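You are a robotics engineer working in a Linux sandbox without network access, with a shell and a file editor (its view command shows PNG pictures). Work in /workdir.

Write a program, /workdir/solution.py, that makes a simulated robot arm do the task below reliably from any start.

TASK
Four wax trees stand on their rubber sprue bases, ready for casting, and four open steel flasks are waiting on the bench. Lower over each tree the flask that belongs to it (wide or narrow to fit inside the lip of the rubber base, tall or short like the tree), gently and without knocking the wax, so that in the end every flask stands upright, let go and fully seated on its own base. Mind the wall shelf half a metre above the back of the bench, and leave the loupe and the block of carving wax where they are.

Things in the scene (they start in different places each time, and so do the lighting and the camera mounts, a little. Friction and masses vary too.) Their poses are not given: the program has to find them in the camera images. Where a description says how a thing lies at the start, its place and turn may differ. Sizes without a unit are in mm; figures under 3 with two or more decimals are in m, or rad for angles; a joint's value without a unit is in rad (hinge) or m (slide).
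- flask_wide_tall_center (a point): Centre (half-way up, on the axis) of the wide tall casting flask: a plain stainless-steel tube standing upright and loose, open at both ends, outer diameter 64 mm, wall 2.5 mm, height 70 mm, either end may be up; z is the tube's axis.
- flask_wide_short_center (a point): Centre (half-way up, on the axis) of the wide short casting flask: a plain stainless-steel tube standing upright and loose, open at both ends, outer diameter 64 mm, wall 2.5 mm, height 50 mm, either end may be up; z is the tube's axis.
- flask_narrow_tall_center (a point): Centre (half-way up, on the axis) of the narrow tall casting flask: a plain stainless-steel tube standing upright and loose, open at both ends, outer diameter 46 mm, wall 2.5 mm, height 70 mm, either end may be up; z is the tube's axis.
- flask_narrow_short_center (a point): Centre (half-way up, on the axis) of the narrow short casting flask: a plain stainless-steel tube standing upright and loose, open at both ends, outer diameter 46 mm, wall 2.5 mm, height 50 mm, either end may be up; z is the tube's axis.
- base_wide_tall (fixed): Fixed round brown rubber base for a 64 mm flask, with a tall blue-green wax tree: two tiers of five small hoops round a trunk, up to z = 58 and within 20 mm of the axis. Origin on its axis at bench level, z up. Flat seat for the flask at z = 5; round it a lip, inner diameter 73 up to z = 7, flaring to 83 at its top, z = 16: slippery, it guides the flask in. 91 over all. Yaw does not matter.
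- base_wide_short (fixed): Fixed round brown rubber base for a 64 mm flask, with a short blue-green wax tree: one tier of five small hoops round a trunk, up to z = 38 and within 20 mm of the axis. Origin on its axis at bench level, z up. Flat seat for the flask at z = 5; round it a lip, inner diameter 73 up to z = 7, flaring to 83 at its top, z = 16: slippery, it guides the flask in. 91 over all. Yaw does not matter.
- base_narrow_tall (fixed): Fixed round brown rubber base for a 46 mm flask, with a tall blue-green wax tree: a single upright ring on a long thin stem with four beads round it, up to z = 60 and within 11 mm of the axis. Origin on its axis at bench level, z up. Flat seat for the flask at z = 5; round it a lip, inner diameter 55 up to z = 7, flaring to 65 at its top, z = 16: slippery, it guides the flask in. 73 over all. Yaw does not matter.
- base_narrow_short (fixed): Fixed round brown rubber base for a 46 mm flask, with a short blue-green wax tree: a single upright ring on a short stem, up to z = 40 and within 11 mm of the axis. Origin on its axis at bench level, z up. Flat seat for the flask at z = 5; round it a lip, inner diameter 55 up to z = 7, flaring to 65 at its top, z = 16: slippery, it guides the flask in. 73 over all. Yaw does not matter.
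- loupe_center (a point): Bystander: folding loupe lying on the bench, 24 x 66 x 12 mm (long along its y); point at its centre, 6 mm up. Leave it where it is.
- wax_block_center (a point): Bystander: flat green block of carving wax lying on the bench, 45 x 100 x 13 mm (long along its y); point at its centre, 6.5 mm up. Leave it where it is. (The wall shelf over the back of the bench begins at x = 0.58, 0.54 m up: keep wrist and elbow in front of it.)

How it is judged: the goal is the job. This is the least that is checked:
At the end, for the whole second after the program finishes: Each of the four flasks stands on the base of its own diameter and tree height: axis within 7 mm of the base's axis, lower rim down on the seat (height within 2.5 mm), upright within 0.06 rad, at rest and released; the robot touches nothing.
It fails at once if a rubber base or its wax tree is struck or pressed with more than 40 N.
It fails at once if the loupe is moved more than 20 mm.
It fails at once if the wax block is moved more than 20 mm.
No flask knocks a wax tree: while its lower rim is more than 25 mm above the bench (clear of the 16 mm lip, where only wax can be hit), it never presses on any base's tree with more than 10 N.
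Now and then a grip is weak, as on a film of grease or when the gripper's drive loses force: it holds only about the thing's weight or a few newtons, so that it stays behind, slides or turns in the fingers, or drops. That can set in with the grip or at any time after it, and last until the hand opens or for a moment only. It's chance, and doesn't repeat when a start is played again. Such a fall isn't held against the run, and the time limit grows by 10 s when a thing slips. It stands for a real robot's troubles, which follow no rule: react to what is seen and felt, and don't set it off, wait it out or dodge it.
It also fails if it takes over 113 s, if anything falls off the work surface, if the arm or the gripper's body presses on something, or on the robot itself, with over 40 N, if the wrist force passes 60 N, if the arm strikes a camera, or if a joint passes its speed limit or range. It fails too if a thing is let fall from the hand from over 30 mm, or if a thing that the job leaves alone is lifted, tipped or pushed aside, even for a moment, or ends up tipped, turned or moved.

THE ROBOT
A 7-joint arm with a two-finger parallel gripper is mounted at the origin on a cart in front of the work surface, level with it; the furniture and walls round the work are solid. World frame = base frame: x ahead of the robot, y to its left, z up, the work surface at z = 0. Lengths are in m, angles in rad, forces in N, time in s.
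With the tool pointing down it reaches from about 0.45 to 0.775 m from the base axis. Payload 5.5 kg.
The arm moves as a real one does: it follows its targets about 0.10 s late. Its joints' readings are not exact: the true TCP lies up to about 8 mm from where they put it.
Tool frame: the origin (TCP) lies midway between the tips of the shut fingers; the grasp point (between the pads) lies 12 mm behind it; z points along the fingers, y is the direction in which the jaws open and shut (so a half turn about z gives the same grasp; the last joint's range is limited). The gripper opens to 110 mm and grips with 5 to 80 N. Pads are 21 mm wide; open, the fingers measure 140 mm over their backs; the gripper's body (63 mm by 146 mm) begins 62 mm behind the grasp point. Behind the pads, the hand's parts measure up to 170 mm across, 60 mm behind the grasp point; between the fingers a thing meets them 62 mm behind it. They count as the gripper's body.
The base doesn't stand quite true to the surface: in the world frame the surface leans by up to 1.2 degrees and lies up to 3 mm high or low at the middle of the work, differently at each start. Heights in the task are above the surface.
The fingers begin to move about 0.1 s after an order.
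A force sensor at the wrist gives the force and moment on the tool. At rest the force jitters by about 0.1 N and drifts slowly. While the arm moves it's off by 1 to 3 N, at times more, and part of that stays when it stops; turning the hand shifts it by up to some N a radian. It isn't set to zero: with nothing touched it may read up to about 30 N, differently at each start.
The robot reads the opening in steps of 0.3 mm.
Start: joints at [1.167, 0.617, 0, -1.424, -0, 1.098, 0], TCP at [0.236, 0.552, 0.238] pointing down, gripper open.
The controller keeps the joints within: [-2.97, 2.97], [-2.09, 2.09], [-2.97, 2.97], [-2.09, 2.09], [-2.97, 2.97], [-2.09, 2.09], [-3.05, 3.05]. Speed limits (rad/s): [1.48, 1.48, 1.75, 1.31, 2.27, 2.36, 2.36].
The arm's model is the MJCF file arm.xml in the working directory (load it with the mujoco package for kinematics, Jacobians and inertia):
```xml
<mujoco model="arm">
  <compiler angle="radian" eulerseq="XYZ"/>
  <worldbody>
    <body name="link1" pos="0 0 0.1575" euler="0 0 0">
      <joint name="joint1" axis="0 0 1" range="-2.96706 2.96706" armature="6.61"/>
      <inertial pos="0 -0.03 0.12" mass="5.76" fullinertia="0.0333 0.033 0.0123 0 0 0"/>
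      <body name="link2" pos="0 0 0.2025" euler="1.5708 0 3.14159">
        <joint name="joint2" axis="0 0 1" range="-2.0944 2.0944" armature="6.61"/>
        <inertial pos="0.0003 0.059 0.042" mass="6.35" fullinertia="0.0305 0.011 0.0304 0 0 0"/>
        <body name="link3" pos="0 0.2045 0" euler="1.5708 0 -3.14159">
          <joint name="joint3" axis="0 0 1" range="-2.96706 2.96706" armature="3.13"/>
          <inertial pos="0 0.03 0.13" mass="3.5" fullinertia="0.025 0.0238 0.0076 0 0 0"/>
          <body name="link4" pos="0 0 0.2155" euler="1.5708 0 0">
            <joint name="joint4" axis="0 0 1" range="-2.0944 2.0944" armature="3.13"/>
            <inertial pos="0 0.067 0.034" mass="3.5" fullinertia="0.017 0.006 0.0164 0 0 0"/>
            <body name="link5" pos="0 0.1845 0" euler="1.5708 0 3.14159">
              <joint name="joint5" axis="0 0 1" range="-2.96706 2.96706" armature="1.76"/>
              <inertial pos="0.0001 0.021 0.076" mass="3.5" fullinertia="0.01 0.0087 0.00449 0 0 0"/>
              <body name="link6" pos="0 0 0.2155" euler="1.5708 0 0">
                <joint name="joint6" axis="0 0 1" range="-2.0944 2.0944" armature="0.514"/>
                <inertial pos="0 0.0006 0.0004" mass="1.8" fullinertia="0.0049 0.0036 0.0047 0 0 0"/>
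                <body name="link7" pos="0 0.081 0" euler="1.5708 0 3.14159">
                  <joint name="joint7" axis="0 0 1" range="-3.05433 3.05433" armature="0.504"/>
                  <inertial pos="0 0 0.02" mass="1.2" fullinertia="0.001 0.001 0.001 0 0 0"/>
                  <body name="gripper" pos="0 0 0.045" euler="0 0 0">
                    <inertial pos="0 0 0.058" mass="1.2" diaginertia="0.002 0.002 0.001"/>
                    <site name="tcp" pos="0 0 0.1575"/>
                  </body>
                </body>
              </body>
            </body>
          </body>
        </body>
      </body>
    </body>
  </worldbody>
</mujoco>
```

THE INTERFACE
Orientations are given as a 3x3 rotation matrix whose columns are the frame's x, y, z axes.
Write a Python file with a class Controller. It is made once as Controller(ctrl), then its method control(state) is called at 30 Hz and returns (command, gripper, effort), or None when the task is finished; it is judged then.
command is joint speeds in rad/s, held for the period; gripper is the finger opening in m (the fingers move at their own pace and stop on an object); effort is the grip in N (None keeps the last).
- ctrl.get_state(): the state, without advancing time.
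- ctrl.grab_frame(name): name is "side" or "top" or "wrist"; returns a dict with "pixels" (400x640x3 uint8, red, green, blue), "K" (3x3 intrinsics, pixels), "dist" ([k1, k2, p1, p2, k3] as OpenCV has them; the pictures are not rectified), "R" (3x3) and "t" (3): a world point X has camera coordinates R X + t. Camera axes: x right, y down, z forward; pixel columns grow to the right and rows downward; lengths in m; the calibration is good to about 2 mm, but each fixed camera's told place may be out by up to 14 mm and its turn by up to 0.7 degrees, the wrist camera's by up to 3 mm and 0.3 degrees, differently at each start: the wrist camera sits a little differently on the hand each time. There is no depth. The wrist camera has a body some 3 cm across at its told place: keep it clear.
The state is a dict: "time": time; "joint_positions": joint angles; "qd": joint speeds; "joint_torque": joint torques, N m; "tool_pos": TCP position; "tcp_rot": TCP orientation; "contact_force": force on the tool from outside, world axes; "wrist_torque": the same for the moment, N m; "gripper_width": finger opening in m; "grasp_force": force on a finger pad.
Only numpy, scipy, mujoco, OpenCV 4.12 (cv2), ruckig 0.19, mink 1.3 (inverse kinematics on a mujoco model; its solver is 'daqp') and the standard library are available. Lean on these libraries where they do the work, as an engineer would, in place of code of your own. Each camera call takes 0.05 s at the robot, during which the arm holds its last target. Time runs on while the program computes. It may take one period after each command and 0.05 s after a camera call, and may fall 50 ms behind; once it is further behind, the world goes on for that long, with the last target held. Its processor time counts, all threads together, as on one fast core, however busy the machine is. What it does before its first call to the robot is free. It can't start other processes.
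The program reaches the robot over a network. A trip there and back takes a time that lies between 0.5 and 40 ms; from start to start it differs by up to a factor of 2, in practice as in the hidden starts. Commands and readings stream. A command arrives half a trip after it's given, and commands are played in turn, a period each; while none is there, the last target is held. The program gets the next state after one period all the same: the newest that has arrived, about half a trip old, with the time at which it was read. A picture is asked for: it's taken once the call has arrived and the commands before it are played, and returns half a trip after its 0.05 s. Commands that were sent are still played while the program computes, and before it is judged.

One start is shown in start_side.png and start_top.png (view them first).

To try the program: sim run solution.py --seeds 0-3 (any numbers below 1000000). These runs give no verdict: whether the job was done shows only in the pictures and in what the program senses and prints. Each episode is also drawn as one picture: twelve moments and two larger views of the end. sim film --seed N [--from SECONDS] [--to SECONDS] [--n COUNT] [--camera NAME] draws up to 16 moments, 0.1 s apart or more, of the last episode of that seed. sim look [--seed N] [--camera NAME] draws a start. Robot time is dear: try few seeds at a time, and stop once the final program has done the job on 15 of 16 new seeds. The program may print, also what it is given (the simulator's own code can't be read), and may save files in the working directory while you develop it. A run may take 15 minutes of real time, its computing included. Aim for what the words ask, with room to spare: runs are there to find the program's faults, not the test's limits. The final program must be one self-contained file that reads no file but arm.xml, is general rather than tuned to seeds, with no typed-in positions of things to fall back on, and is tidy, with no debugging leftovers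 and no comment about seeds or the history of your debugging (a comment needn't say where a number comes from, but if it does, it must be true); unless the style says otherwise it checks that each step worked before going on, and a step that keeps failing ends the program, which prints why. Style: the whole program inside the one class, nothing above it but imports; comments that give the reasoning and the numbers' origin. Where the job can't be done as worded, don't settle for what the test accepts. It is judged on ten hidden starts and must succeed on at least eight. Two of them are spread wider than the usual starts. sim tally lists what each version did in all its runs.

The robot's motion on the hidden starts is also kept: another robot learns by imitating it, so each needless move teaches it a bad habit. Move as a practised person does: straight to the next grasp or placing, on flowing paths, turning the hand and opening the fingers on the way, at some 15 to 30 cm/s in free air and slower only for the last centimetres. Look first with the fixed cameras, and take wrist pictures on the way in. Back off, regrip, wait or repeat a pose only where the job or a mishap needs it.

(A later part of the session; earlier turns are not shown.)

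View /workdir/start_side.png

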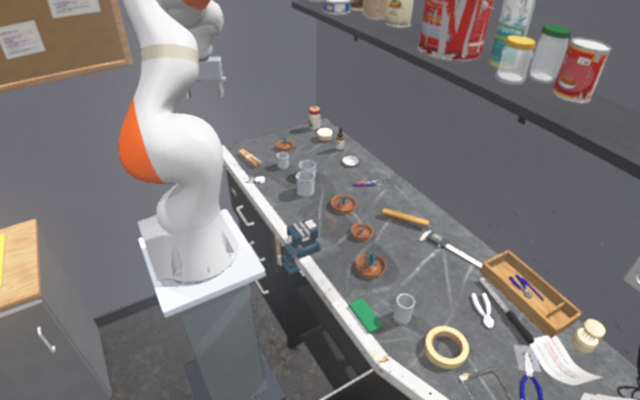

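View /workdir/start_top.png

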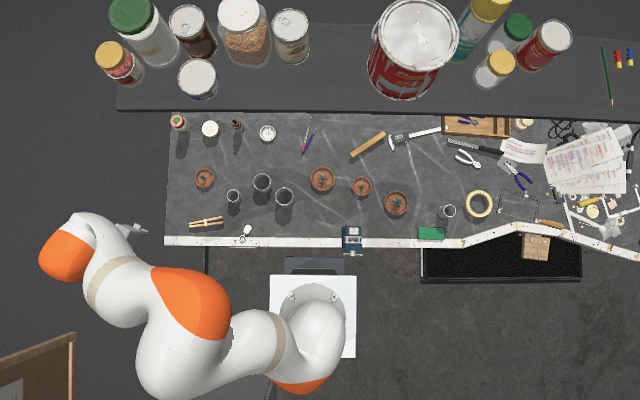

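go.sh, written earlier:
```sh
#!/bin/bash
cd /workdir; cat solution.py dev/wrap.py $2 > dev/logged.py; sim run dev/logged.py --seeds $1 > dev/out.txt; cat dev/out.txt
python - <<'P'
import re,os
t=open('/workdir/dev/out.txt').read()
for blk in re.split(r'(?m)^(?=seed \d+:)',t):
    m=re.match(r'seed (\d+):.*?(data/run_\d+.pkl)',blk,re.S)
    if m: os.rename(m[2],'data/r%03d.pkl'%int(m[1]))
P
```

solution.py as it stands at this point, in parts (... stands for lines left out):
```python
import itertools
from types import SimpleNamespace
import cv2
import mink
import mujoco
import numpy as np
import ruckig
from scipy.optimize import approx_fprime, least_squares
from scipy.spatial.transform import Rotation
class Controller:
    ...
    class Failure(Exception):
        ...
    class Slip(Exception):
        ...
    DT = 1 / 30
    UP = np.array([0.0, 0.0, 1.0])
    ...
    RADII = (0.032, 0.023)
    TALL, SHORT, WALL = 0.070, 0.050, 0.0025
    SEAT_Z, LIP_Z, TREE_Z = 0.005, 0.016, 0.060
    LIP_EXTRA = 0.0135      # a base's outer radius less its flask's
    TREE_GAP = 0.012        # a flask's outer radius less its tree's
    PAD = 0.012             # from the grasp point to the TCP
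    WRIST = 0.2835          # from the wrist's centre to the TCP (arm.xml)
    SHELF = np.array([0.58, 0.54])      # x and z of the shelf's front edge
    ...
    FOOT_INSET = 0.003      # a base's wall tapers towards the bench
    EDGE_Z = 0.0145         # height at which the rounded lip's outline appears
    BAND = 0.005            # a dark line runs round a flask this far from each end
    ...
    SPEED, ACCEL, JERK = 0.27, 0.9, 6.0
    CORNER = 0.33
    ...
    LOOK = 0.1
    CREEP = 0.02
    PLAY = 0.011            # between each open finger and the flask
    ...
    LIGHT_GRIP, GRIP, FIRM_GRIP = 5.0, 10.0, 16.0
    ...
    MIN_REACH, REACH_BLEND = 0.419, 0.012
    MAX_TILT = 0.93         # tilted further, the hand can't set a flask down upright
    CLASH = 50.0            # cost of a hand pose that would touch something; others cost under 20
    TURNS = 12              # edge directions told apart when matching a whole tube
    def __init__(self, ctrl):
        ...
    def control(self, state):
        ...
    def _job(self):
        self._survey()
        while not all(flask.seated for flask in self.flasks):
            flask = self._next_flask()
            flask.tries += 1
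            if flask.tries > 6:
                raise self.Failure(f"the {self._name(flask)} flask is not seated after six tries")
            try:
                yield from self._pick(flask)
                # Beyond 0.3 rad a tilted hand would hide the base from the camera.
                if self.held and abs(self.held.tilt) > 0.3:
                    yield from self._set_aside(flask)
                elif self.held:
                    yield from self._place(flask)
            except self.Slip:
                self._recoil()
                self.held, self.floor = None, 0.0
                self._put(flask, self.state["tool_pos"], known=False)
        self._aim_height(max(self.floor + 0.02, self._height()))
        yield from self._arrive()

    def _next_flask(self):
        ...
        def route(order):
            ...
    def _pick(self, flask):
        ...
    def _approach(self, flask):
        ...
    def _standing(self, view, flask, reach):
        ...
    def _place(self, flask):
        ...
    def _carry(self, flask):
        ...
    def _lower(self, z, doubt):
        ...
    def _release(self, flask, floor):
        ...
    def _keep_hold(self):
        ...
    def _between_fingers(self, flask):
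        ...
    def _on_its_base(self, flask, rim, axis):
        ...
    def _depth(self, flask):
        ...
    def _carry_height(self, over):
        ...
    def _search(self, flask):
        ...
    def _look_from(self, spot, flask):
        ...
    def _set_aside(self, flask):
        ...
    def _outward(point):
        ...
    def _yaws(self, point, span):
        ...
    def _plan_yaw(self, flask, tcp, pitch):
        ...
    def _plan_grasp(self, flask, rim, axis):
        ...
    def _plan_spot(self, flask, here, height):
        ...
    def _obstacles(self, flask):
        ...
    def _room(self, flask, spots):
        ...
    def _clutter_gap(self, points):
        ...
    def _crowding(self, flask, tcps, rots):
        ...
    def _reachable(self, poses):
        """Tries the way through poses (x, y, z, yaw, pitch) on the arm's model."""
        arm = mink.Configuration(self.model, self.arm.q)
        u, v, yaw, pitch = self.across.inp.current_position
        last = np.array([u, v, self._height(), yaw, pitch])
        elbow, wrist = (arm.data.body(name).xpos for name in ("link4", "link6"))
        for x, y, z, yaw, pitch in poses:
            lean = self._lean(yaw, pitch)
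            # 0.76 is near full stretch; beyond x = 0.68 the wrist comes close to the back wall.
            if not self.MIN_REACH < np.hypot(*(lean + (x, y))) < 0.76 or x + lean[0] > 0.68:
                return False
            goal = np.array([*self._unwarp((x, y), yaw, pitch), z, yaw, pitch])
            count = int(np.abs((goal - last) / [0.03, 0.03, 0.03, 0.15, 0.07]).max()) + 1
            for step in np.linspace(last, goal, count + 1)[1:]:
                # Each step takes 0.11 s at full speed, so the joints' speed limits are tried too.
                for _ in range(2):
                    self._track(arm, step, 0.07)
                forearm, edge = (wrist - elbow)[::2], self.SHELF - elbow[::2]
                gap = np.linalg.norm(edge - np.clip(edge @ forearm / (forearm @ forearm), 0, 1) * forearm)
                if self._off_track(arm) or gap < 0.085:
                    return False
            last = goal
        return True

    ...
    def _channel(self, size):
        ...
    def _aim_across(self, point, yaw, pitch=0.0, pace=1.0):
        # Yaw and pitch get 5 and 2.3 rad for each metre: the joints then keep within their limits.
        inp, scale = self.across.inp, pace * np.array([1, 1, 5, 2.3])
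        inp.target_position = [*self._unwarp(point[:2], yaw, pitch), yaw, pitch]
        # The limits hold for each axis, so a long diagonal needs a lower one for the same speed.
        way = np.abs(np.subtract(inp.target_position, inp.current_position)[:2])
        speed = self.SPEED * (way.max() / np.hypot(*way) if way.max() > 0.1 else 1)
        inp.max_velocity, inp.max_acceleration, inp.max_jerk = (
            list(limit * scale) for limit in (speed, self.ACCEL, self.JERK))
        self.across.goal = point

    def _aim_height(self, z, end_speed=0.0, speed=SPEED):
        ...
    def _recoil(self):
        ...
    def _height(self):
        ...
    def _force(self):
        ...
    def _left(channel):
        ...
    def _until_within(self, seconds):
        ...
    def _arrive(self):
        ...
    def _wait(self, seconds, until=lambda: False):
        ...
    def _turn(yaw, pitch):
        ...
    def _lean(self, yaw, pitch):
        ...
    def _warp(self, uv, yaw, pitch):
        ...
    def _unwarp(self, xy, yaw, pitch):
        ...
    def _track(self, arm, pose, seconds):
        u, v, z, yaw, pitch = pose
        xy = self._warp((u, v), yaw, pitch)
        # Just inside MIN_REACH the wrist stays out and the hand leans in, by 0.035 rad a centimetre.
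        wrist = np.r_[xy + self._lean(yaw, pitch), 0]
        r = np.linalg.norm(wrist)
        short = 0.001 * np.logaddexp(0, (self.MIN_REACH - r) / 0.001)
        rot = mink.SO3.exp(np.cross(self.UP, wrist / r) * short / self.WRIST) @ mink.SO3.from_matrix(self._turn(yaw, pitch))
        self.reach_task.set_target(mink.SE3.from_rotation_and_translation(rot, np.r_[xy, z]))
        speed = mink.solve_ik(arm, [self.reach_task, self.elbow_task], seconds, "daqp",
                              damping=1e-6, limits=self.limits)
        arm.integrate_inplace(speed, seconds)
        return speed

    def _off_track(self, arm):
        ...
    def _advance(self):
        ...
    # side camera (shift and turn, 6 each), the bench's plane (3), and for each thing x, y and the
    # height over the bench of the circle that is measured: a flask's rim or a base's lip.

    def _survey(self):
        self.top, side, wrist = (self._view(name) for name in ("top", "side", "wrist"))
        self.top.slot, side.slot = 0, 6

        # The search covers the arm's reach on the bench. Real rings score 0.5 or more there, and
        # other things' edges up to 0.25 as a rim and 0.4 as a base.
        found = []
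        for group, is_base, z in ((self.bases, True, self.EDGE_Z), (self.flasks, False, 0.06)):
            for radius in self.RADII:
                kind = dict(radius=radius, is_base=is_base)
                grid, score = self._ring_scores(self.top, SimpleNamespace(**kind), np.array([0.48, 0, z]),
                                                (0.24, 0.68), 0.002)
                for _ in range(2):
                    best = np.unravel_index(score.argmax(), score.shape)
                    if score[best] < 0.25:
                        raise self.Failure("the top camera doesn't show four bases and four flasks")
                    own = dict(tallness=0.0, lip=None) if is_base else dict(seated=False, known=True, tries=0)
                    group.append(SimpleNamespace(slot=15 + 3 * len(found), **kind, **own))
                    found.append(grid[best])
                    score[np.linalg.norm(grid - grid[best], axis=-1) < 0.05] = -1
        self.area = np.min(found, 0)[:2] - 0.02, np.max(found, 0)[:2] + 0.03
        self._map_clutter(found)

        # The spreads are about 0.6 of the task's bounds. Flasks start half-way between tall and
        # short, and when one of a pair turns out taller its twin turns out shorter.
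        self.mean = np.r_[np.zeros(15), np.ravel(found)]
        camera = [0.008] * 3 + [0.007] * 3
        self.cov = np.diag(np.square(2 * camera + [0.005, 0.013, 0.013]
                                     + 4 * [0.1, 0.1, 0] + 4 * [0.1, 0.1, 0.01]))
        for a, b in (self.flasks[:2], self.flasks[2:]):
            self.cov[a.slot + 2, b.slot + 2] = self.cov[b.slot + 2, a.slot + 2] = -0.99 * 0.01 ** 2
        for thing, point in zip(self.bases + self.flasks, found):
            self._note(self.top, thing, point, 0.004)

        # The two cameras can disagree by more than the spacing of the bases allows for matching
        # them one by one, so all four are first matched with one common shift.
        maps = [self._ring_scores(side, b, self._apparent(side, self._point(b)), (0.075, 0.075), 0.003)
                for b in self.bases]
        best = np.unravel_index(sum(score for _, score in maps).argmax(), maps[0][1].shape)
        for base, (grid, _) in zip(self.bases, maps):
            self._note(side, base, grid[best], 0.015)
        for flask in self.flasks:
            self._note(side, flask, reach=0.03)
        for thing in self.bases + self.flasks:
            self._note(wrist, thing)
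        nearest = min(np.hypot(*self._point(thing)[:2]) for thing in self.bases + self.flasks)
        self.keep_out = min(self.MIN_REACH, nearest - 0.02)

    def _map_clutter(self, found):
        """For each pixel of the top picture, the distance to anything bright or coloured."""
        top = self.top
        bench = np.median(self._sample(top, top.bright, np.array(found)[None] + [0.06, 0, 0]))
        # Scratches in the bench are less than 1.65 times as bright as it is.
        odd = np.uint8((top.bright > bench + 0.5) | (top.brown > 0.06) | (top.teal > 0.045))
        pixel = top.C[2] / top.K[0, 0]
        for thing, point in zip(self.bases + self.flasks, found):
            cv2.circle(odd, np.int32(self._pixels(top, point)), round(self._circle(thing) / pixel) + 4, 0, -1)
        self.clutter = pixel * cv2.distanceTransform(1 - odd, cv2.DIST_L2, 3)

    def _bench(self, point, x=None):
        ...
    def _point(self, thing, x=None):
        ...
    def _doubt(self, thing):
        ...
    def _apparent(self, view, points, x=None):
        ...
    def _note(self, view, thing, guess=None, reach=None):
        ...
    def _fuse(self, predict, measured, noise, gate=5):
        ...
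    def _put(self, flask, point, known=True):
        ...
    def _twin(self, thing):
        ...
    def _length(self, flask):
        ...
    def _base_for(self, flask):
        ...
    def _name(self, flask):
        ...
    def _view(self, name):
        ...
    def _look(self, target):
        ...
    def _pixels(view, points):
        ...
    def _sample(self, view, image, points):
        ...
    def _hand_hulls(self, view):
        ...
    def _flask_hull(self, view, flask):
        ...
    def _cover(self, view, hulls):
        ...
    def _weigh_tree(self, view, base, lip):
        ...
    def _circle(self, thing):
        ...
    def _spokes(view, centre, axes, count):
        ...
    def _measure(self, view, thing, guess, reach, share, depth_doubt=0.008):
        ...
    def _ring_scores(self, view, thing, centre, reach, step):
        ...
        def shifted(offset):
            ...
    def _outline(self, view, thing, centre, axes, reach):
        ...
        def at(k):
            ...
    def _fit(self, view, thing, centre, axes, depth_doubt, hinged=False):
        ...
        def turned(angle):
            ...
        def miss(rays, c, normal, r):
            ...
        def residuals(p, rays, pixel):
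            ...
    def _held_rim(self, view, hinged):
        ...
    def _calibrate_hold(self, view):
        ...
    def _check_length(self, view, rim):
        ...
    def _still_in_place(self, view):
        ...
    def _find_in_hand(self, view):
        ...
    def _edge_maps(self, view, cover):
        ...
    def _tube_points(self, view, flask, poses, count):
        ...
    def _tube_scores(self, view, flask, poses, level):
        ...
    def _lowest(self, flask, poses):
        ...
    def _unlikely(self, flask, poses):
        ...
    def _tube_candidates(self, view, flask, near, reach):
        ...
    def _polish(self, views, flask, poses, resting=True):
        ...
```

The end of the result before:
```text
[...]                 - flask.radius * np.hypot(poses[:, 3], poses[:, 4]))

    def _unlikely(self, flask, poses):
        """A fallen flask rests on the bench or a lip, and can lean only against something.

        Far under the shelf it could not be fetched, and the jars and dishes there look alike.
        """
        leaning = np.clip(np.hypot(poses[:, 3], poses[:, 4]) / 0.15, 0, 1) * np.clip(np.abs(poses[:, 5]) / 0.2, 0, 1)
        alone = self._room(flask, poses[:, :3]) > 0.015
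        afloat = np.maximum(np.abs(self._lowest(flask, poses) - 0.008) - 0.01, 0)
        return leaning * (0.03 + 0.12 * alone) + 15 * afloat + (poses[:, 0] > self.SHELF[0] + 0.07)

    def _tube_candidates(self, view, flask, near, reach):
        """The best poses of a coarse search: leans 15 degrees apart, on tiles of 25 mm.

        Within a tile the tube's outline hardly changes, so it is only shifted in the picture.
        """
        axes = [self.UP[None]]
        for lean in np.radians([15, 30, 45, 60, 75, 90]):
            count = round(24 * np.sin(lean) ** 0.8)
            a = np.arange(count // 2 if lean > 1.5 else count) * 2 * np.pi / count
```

```bash
cd /workdir && sed -n 1200,1242p solution.py; cat dev/marg.py; cat dev/go.sh; awk 'length>120{print FILENAME": "FNR": "length}' solution.py; sim tally
```

```text
            a = np.arange(count // 2 if lean > 1.5 else count) * 2 * np.pi / count
            axes.append(np.c_[np.sin(lean) * np.cos(a), np.sin(lean) * np.sin(a), np.full(len(a), np.cos(lean))])
        axes = np.vstack(axes)
        shifts = np.array(list(np.ndindex(9, 9))) * 3 - 12
        stride = np.int32([1, view.edges[0].shape[1]])
        steps = np.arange(-reach, reach + 0.001, 0.025)
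        found = []
        for x, y in itertools.product(near[0] + steps, near[1] + steps):
            poses = np.c_[np.tile((x, y, 0), (len(axes), 1)), axes]
            poses[:, 2] = 0.003 - self._lowest(flask, poses)
            u, v = self._pixels(view, poses[0, :3])
            # The gripper's body hides the rows below about 320.
            if not (10 < u < 630 and 10 < v < 310):
                continue
            uv, weight = self._tube_points(view, flask, poses, 5)
            index = (np.rint(uv).astype(np.int32) @ stride)[..., None] + np.int32(shifts @ stride)
            score = (weight[:, None] @ view.edges[0].take(index))[:, 0] - self._unlikely(flask, poses)[:, None]
            for k in np.argsort(-score.max(1))[:4]:
                ray = view.R @ (poses[k, :3] - view.C)
                ray = (ray + np.r_[shifts[score[k].argmax()] * ray[2] / view.K[0, 0], 0]) @ view.R
                found.append((score[k].max(), *(view.C + ray * (poses[k, 2] - view.C[2]) / ray[2]), *axes[k]))
        found = np.reshape(found, (-1, 7))
        return found[np.argsort(-found[:, 0])[:40], 1:]

    def _polish(self, views, flask, poses, resting=True):
        """Improves poses by ever smaller random changes; returns the best few and the best score."""
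        rng = np.random.default_rng(0)
        for level, spread, keep, tries in ((1, 1.0, 50, 40), (1, 0.6, 25, 40), (1, 0.4, 12, 60), (2, 0.4, 8, 80),
                                           (2, 0.25, 6, 120), (2, 0.15, 4, 150), (2, 0.08, 4, 100)):
            poses = poses[:keep]
            noise = rng.normal(0, spread, (len(poses), tries, 7))
            noise[:, 0] = 0
            # Depth is the least certain, so it gets its own, larger change along the line of sight.
            ray = poses[:, None, :3] - views[-1].C
            trials = poses[:, None] + noise[..., :6] * [0.002, 0.002, 0, 0.09, 0.09, 0.09]
            trials[..., :3] += 0.004 * noise[..., 6:] * ray / ray[..., 2:]
            trials[..., 3:] /= np.linalg.norm(trials[..., 3:], axis=-1, keepdims=True)
            flat = trials.reshape(-1, 6)
            score = np.mean([self._tube_scores(view, flask, flat, level) for view in views], axis=0)
            score = (score - self._unlikely(flask, flat) if resting else score).reshape(len(poses), tries)
            order = np.argsort(-score.max(1))
            poses = trials[order, score.argmax(1)[order]]
        return poses, score.max()
import sys,pickle,glob,numpy as np,cv2
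sys.path.insert(0,'.')
from solution import Controller
from types import SimpleNamespace as N
st,fr=pickle.load(open('data/s001.pkl','rb'))
class Fake:
    def get_state(s): return st
    def grab_frame(s,n): return {**fr['top'],'pixels':s.im}
k=Fake();c=Controller(k);out=[]
files=sorted(glob.glob('looks/t*.png'))
for f in files:
    k.im=cv2.imread(f)[...,::-1].copy();v=c._view('top');row=[];found=[]
    for b,z in ((True,.0145),(False,.06)):
        for R in c.RADII:
            g,sc=c._ring_scores(v,N(radius=R,is_base=b),np.array([.48,0,z]),(.24,.68),.002)
            for p in found: sc[np.linalg.norm((g-p)[...,:2],axis=-1)<.05]=-1
            o=[]
            for n in range(3):
                i=np.unravel_index(sc.argmax(),sc.shape);o.append(sc[i]);sc[np.linalg.norm(g-g[i],axis=-1)<.05]=-1
                if n<2:found.append(g[i])
            row+=o[1:]
    out.append(row)
o=np.array(out);np.set_printoptions(precision=2,suppress=True)
print('weakest real',np.sort(o[:,::2],0)[:4],[files[i] for i in o[:,::2].argmin(0)]);print('strongest false',np.sort(o[:,1::2],0)[-3:])
#!/bin/bash
cd /workdir; cat solution.py dev/wrap.py $2 > dev/logged.py; sim run dev/logged.py --seeds $1 > dev/out.txt; cat dev/out.txt
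python - <<'P'
import re,os
t=open('/workdir/dev/out.txt').read()
for blk in re.split(r'(?m)^(?=seed \d+:)',t):
    m=re.match(r'seed (\d+):.*?(data/run_\d+.pkl)',blk,re.S)
    if m: os.rename(m[2],'data/r%03d.pkl'%int(m[1]))
P
solution.py: 658: 124
versions 1-4: 18 runs
version 5, dev/logged.py: 6 runs, on seeds 1-6; peak wrist force 26 N, highest fall 19 mm, largest shift of a thing to be left alone 0 mm
version 6, dev/logged.py: 3 runs, on seeds 20-22; peak wrist force 6 N, highest fall 926 mm, largest shift of a thing to be left alone 0 mm
version 7, dev/logged.py: 4 runs, on seeds 7-10; peak wrist force 10 N, highest fall 0 mm, largest shift of a thing to be left alone 0 mm
version 8, dev/logged.py: 4 runs, on seeds 23-26; peak wrist force 12 N, highest fall 60 mm, largest shift of a thing to be left alone 0 mm
version 9, dev/logged.py: 4 runs, on seeds 11-13,26; peak wrist force 10 N, highest fall 0 mm, largest shift of a thing to be left alone 0 mm
version 10, dev/logged.py: 2 runs, on seeds 30-31; peak wrist force 10 N, highest fall 46 mm, largest shift of a thing to be left alone 0 mm
version 11, dev/logged.py: 4 runs, on seeds 32-35; peak wrist force 10 N, highest fall 60 mm, largest shift of a thing to be left alone 0 mm
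version 12, dev/logged.py: 1 runs, on seeds 31; peak wrist force 9 N, highest fall 58 mm, largest shift of a thing to be left alone 0 mm
version 13, dev/logged.py: 3 runs, on seeds 36-38; peak wrist force 44 N, highest fall 21 mm, largest shift of a thing to be left alone 0 mm
version 14, dev/logged.py: 2 runs, on seeds 36,38; peak wrist force 8 N, highest fall 10 mm, largest shift of a thing to be left alone 0 mm
version 15, dev/logged.py: 1 runs, on seeds 36; peak wrist force 10 N, highest fall 13 mm, largest shift of a thing to be left alone 0 mm
version 16, dev/logged.py: 6 runs, on seeds 40-45; peak wrist force 10 N, highest fall 0 mm, largest shift of a thing to be left alone 0 mm
The program as it stands hasn't run.
```

```bash
cd /workdir && cat > dev/marg2.py <<'E'
import sys,pickle,glob,numpy as np,cv2
sys.path.insert(0,'.')
from solution import Controller
from types import SimpleNamespace as N
st,fr=pickle.load(open('data/s001.pkl','rb'))
class Fake:
    def get_state(s): return st
    def grab_frame(s,n): return {**fr['top'],'pixels':s.im}
k=Fake();c=Controller(k);out=[];P=[]
files=sorted(glob.glob('looks/t*.png'))
np.set_printoptions(precision=2,suppress=True)
for f in files:
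    k.im=cv2.imread(f)[...,::-1].copy();v=c._view('top');row=[];found=[]
    for b,z in ((True,.0145),(False,.06)):
        for R in c.RADII:
            g,sc=c._ring_scores(v,N(radius=R,is_base=b),np.array([.48,0,z]),(.24,.68),.002)
            for p in found: sc[np.linalg.norm((g-p)[...,:2],axis=-1)<.05]=-1
            o=[];ps=[]
            for n in range(3):
                i=np.unravel_index(sc.argmax(),sc.shape);o.append(sc[i]);ps.append(g[i]);sc[np.linalg.norm(g-g[i],axis=-1)<.05]=-1
                if n<2:found.append(g[i])
            if o[1]-o[2]<0.3: print(f,b,R,np.array(o),np.array(ps)[:,:2].ravel())
    P+=found
P=np.array(P);print(P.min(0),P.max(0),np.hypot(P[:,0],P[:,1]).min(),np.hypot(P[:,0],P[:,1]).max())
E
python dev/marg2.py
```

```text
looks/t111.png False 0.023 [0.98 0.67 0.4 ] [ 0.47 -0.11  0.5   0.11  0.65  0.49]
looks/t112.png False 0.023 [0.94 0.57 0.3 ] [ 0.43  0.46  0.27 -0.33  0.25 -0.15]
looks/t113.png False 0.023 [0.92 0.52 0.23] [ 0.5  -0.41  0.42  0.01  0.7   0.48]
looks/t117.png False 0.023 [1.   0.6  0.32] [ 0.46 -0.43  0.47  0.44  0.69  0.47]
looks/t154.png False 0.023 [0.92 0.59 0.35] [ 0.42 -0.32  0.52  0.13  0.68  0.49]
[ 0.25 -0.51  0.01] [0.54 0.52 0.06] 0.3773274440058661 0.7042045157480886
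```

```bash
cd /workdir && python -c "
import cv2,numpy as np
a=[cv2.imread(f'looks/t{n}.png') for n in (111,113,112,154)]
cv2.imwrite('pics/a.png',np.vstack([np.hstack(a[:2]),np.hstack(a[2:])]))"
```

View /workdir/pics/a.png

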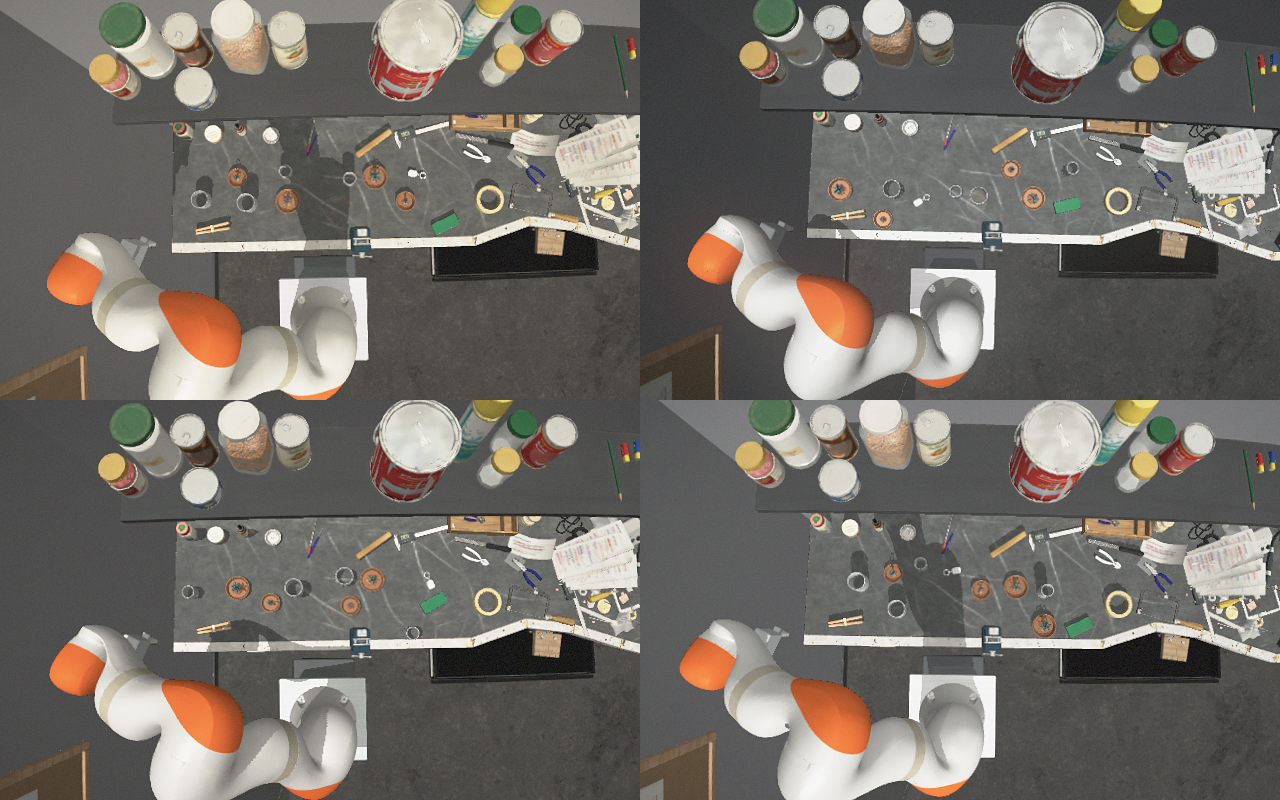

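```bash
cd /workdir && cp solution.py dev/before_final.py && python - <<'E'
s=open('solution.py').read()
def rep(a,b):
    global s
    assert s.count(a)==1,(s.count(a),a)
    s=s.replace(a,b)
rep('''        # The search covers the arm's reach on the bench. Real rings score 0.5 or more there, and
        # other things' edges up to 0.25 as a rim and 0.4 as a base.
''','''        # Things are taken best first, bases before flasks, each away from those already found.
        # The search ends at the arm's reach (plus the camera's error): the jars beyond look like rims.
''')
rep('''np.array([0.48, 0, z]),
                                                (0.24, 0.68), 0.002)
                for _ in range(2):
                    best =''','''np.array([0.46, 0, z]),
                                                (0.24, 0.68), 0.002)
                score[np.hypot(grid[..., 0], grid[..., 1]) > 0.79] = -1
                for _ in range(2):
                    for point in found:
                        score[np.hypot(grid[..., 0] - point[0], grid[..., 1] - point[1]) < 0.045] = -1
                    best =''')
rep('''                    found.append(grid[best])
                    score[np.linalg.norm(grid - grid[best], axis=-1) < 0.05] = -1
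''','''                    found.append(grid[best])
''')
rep('''            if flask.tries > 6:
                raise self.Failure(f"the {self._name(flask)} flask is not seated after six tries")''',
'''            if flask.tries > 8:
                raise self.Failure(f"the {self._name(flask)} flask is not seated after eight tries")''')
rep('''                self.held, self.floor = None, 0.0
''','''                self.held, self.floor = None, self.state["tool_pos"][2] + 0.005
''')
rep('# Scratches in the bench are less than 1.65 times as bright as it is.','# Scratches in the bench are hardly ever 1.65 times as bright as it is.')
rep('# Yaw and pitch get 5 and 2.3 rad for each metre: the joints then keep within their limits.',
    '# Yaw and pitch get 5 and 2.3 rad for each metre, which the joints can nearly always follow.')
rep("# Each step takes 0.11 s at full speed, so the joints' speed limits are tried too.",
    "# A step is given about the time it takes at full speed, so speed limits are tried too.")
rep('''        rot = mink.SO3.exp(np.cross(self.UP, wrist / r) * short / self.WRIST) @ mink.SO3.from_matrix(self._turn(yaw, pitch))
''','''        inwards = mink.SO3.exp(np.cross(self.UP, wrist / r) * short / self.WRIST)
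        rot = inwards @ mink.SO3.from_matrix(self._turn(yaw, pitch))
''')
open('solution.py','w').write(s)
E
sed -i 's/np.array(\[.48,0,z\])/np.array([.46,0,z])/; s/            for p in found: sc/            sc[np.hypot(g[...,0],g[...,1])>.79]=-1\n            for p in found: sc/; s/<\.05\]/<.045]/g' dev/marg.py && python dev/marg.py; awk 'length>120{print FNR": "length}' solution.py; python -m pyflakes solution.py 2>&1 | head; grep -n -i "seed\|debug\|dbg\|print" solution.py
```

```text
weakest real [[0.73 0.93 0.52 0.52]
 [0.89 0.95 0.57 0.57]
 [0.93 0.98 0.6  0.59]
 [0.94 0.98 0.62 0.6 ]] ['looks/t119.png', 'looks/t151.png', 'looks/t121.png', 'looks/t113.png']
strongest false [[0.39 0.27 0.29 0.31]
 [0.4  0.27 0.29 0.32]
 [0.4  0.27 0.36 0.35]]
113:            print(f"Stopped: {why}")
```

```bash
cd /workdir && md5sum solution.py && sim run solution.py --seeds 200-203
```

```text
34d7e19c175b218f9c4b1c73ba8796bc  solution.py
seed 200: ran (25.09 s, 0.24 s of it while the program computed)
  peaks (forces smoothed over 0.04 s; joint_speed as a share of its limit): {'wrist_N': 8.6, 'joint_speed': 0.57}
seed 201: ran (27.02 s, 0.25 s of it while the program computed)
  peaks (forces smoothed over 0.04 s; joint_speed as a share of its limit): {'wrist_N': 9.67, 'joint_speed': 0.66}
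seed 202: ran (28.85 s, 0.57 s of it while the program computed)
  peaks (forces smoothed over 0.04 s; joint_speed as a share of its limit): {'wrist_N': 9.4, 'joint_speed': 0.61}
seed 203: ran (28.37 s, 0.23 s of it while the program computed)
  peaks (forces smoothed over 0.04 s; joint_speed as a share of its limit): {'wrist_N': 8.64, 'joint_speed': 0.62}
seed 200 drawn, picture: /workdir/pics/film_62_200.png
seed 201 drawn, picture: /workdir/pics/film_62_201.png
seed 202 drawn, picture: /workdir/pics/film_62_202.png
seed 203 drawn, picture: /workdir/pics/film_62_203.png
4 run
```

View /workdir/pics/film_62_200.png

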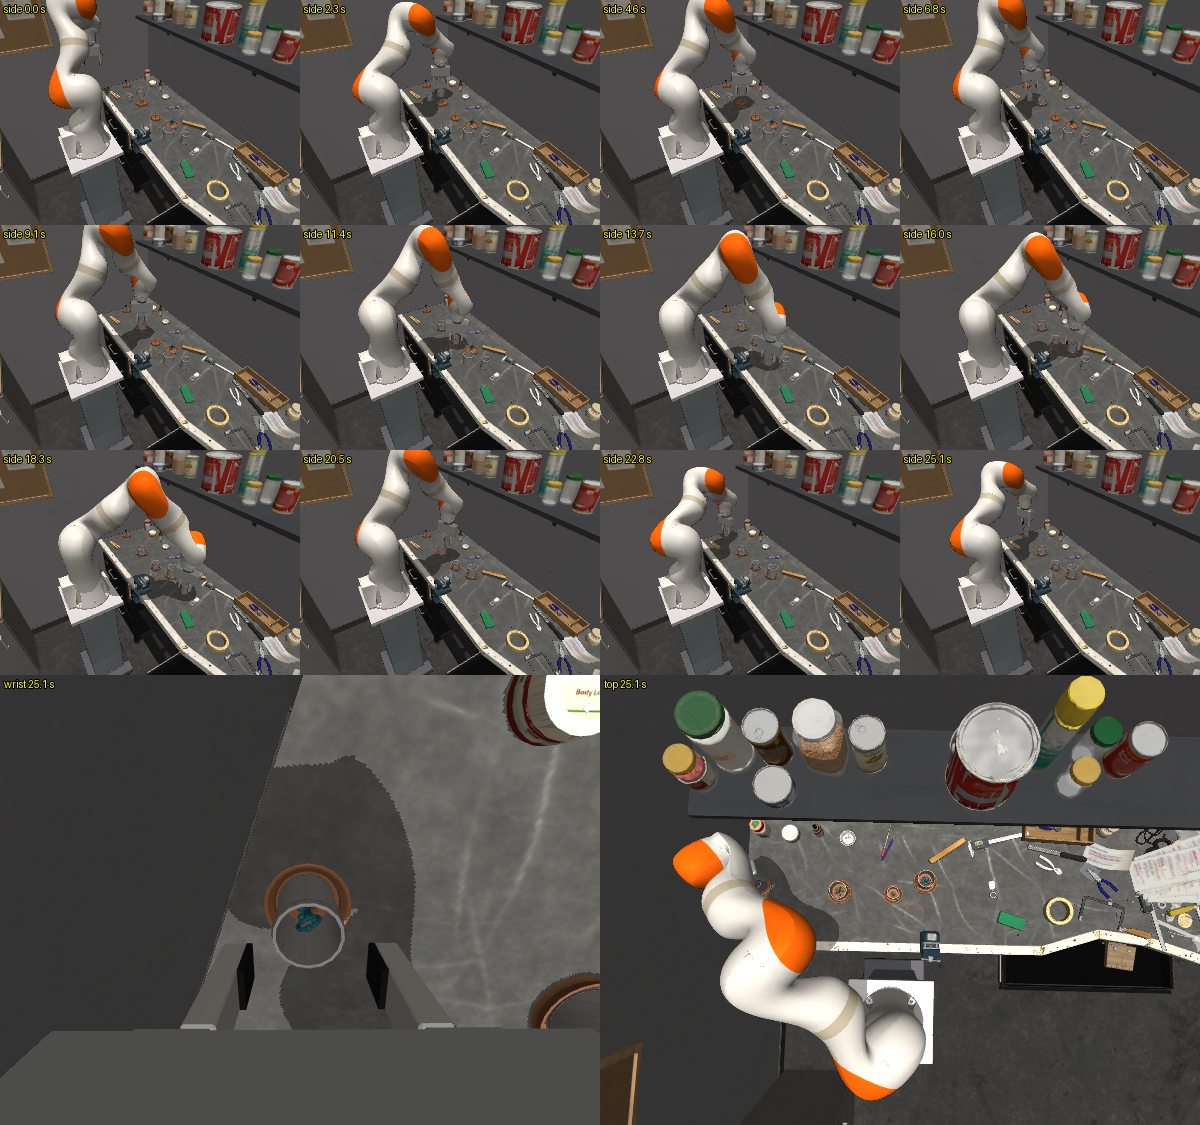

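```bash
cd /workdir && cat > dev/ends.py <<'E'
import sys,glob,cv2,numpy as np,os
rows=[]
for n in sys.argv[1:]:
    f=max(glob.glob(f'pics/film_*_{n}.png'),key=os.path.getmtime);im=cv2.imread(f)
    w=cv2.resize(im[675:1050,:600],(560,350),interpolation=cv2.INTER_AREA)
    t=cv2.resize(im[815:965,700:1100],None,fx=350/150,fy=350/150,interpolation=cv2.INTER_CUBIC)
    r=np.hstack([w,t]);cv2.putText(r,n,(5,40),0,0.8,(0,255,255),2);rows.append(r)
cv2.imwrite('pics/a.png',np.vstack(rows))
E
python dev/ends.py 200 201 202 203
```

View /workdir/pics/a.png

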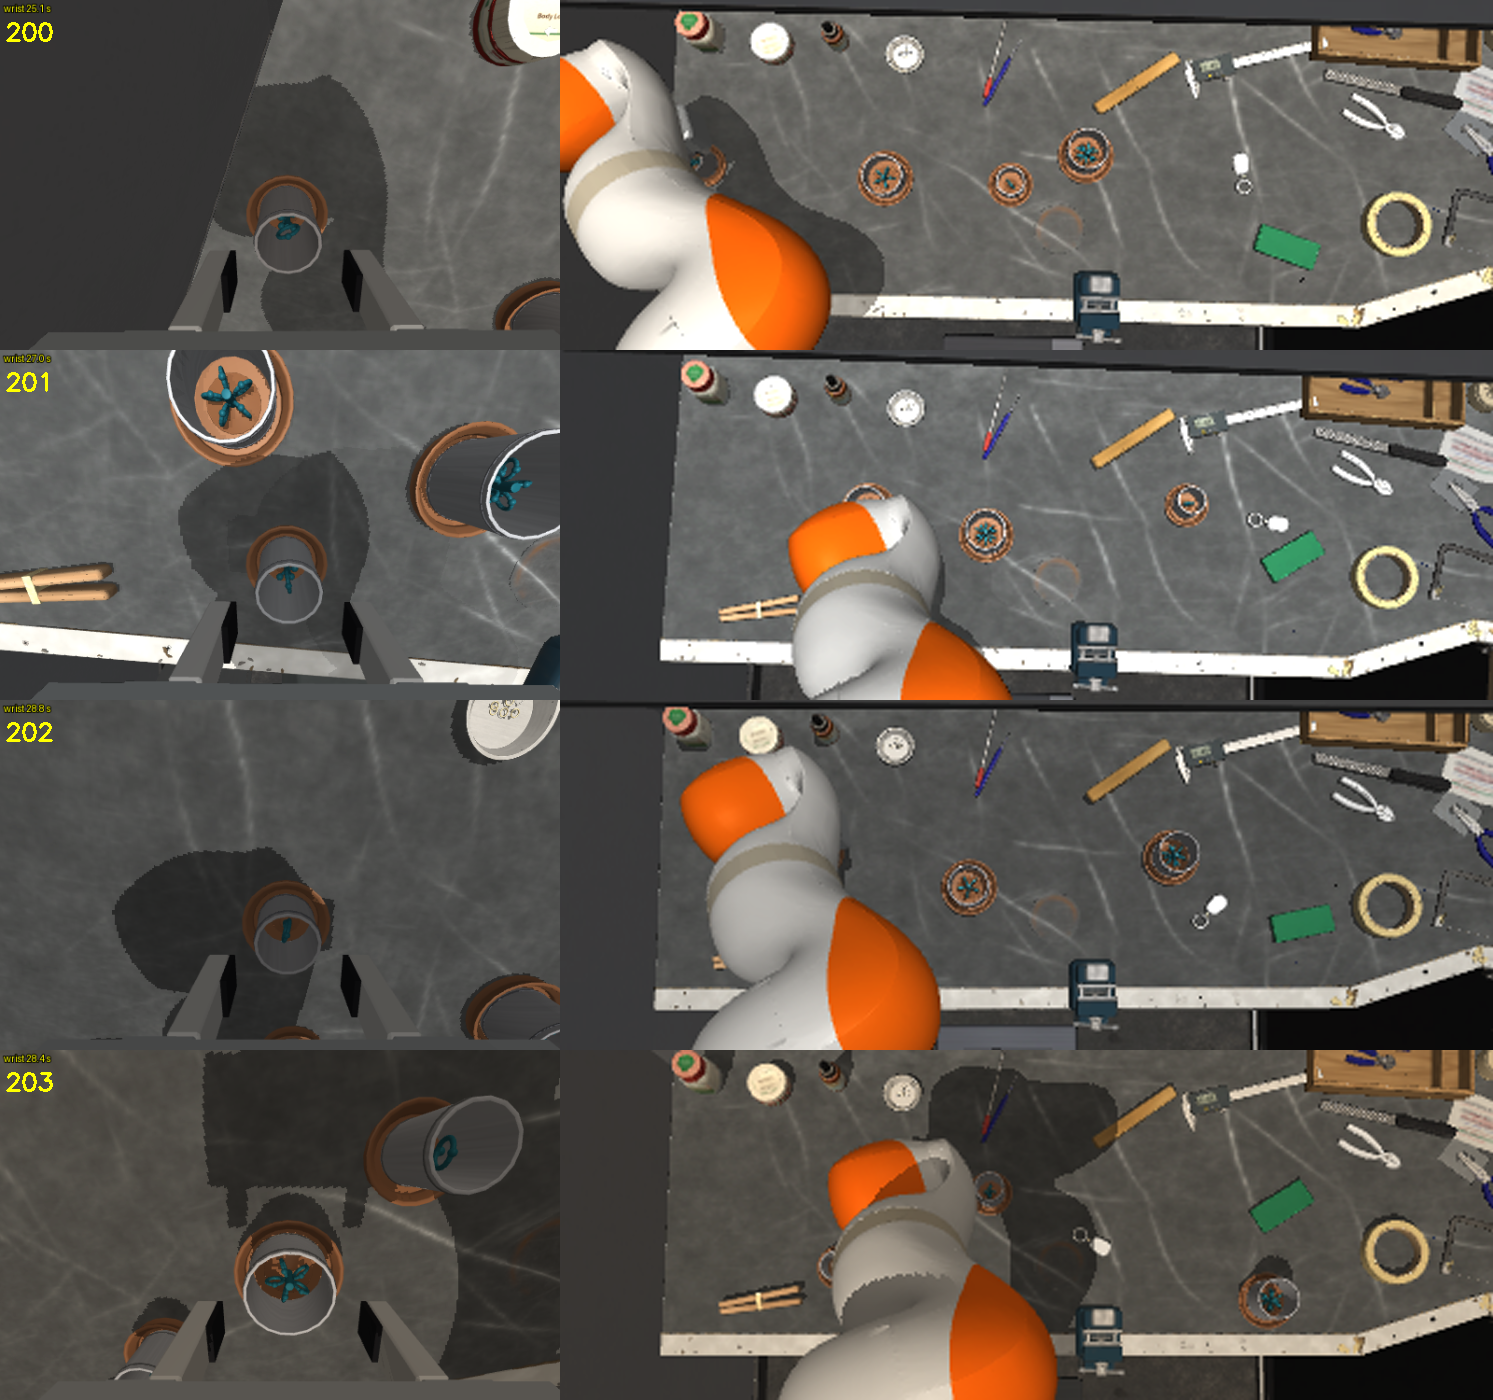

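```bash
cd /workdir && sim run solution.py --seeds 204-207 | grep -v drawn && python dev/ends.py 204 205 206 207
```

View /workdir/pics/a.png

```text
seed 204: ran (28.59 s, 0.59 s of it while the program computed)
  peaks (forces smoothed over 0.04 s; joint_speed as a share of its limit): {'wrist_N': 10.25, 'joint_speed': 0.55}
seed 205: ran (25.76 s, 0.22 s of it while the program computed)
  peaks (forces smoothed over 0.04 s; joint_speed as a share of its limit): {'wrist_N': 9.45, 'joint_speed': 0.71}
seed 206: ran (27.35 s, 0.27 s of it while the program computed)
  peaks (forces smoothed over 0.04 s; joint_speed as a share of its limit): {'wrist_N': 9.66, 'joint_speed': 0.52}
seed 207: ran (28.25 s, 0.23 s of it while the program computed)
  peaks (forces smoothed over 0.04 s; joint_speed as a share of its limit): {'wrist_N': 9.93, 'joint_speed': 0.63}
4 run
```

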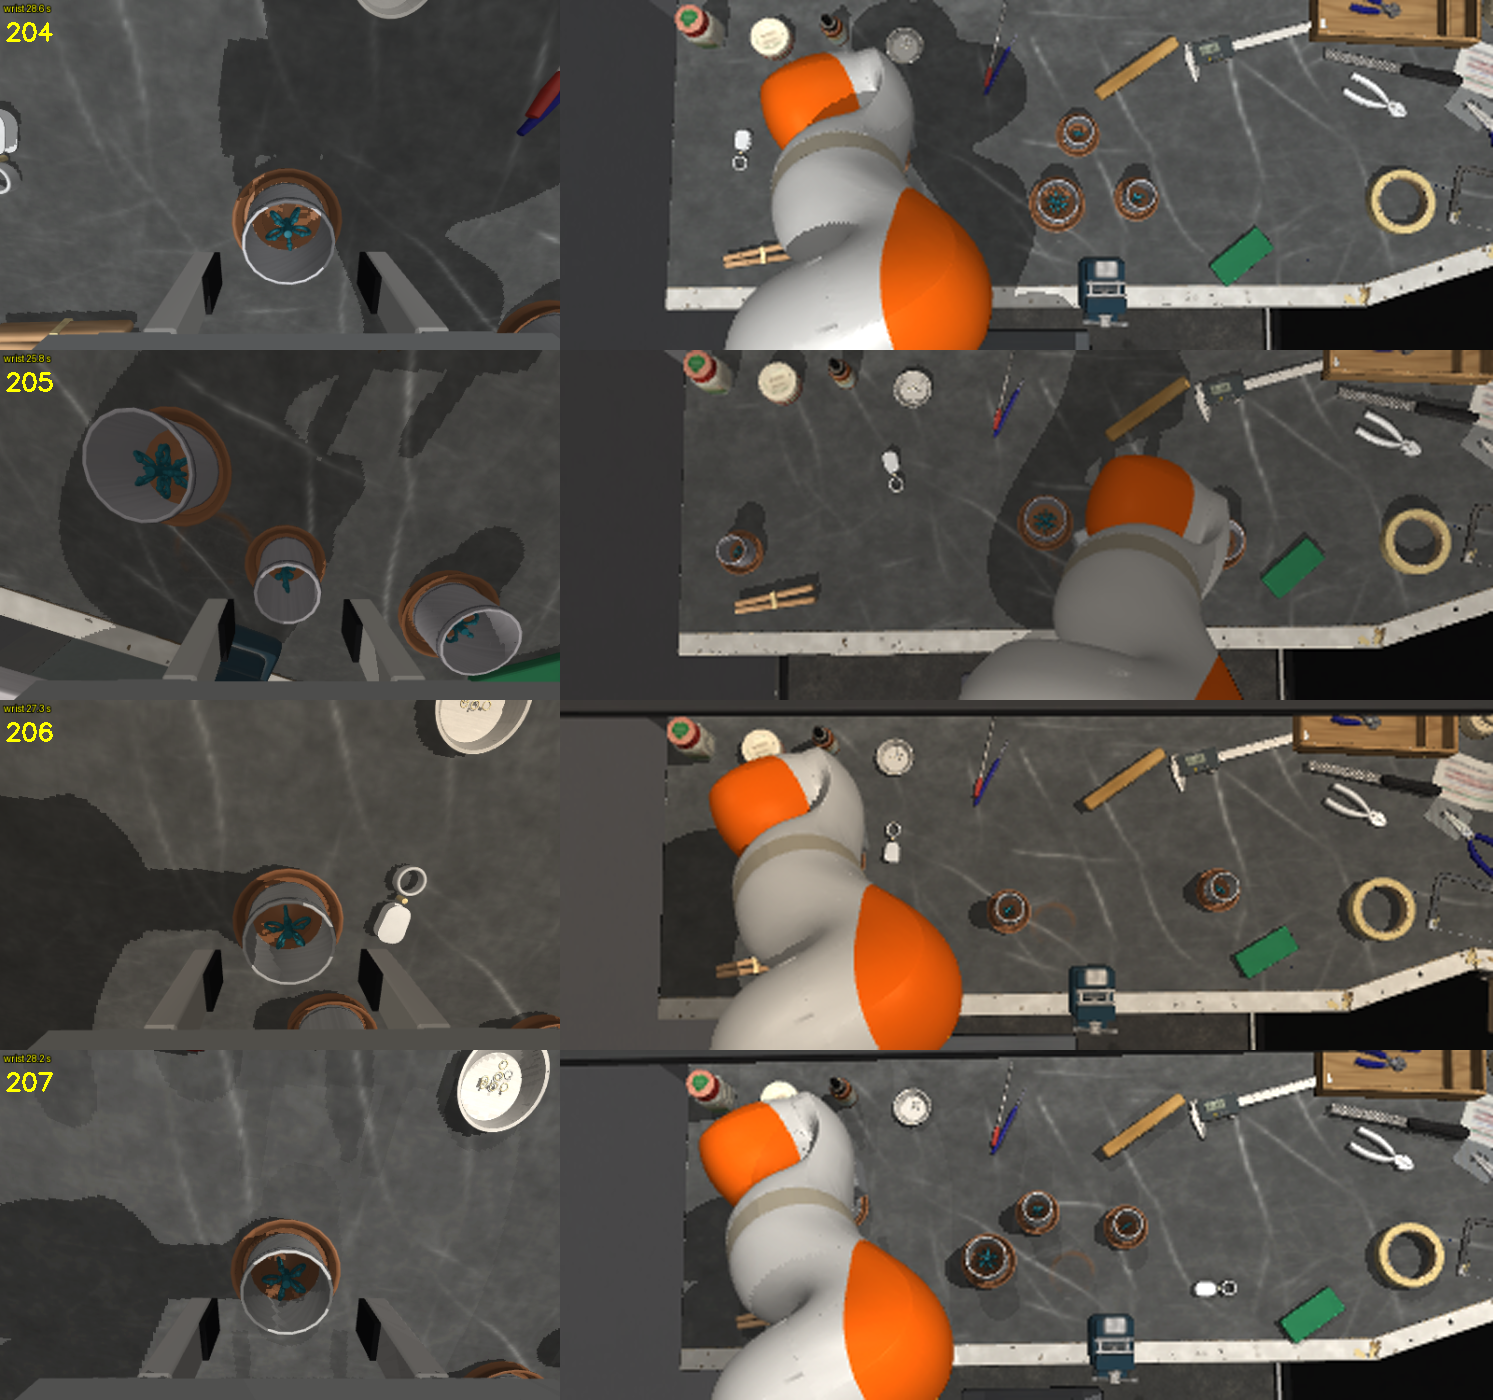

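```bash
cd /workdir && sim run solution.py --seeds 208-211 | grep -v drawn && python dev/ends.py 208 209 210 211
```

View /workdir/pics/a.png

```text
seed 208: ran (28.29 s, 0.89 s of it while the program computed)
  peaks (forces smoothed over 0.04 s; joint_speed as a share of its limit): {'wrist_N': 10.37, 'joint_speed': 0.57}
seed 209: ran (30.02 s, 0.59 s of it while the program computed)
  peaks (forces smoothed over 0.04 s; joint_speed as a share of its limit): {'wrist_N': 8.73, 'joint_speed': 0.53}
seed 210: ran (35.09 s, 0.22 s of it while the program computed)
  peaks (forces smoothed over 0.04 s; joint_speed as a share of its limit): {'wrist_N': 10.03, 'joint_speed': 0.52}
seed 211: ran (25.76 s, 0.25 s of it while the program computed)
  peaks (forces smoothed over 0.04 s; joint_speed as a share of its limit): {'wrist_N': 9.65, 'joint_speed': 0.6}
4 run
```

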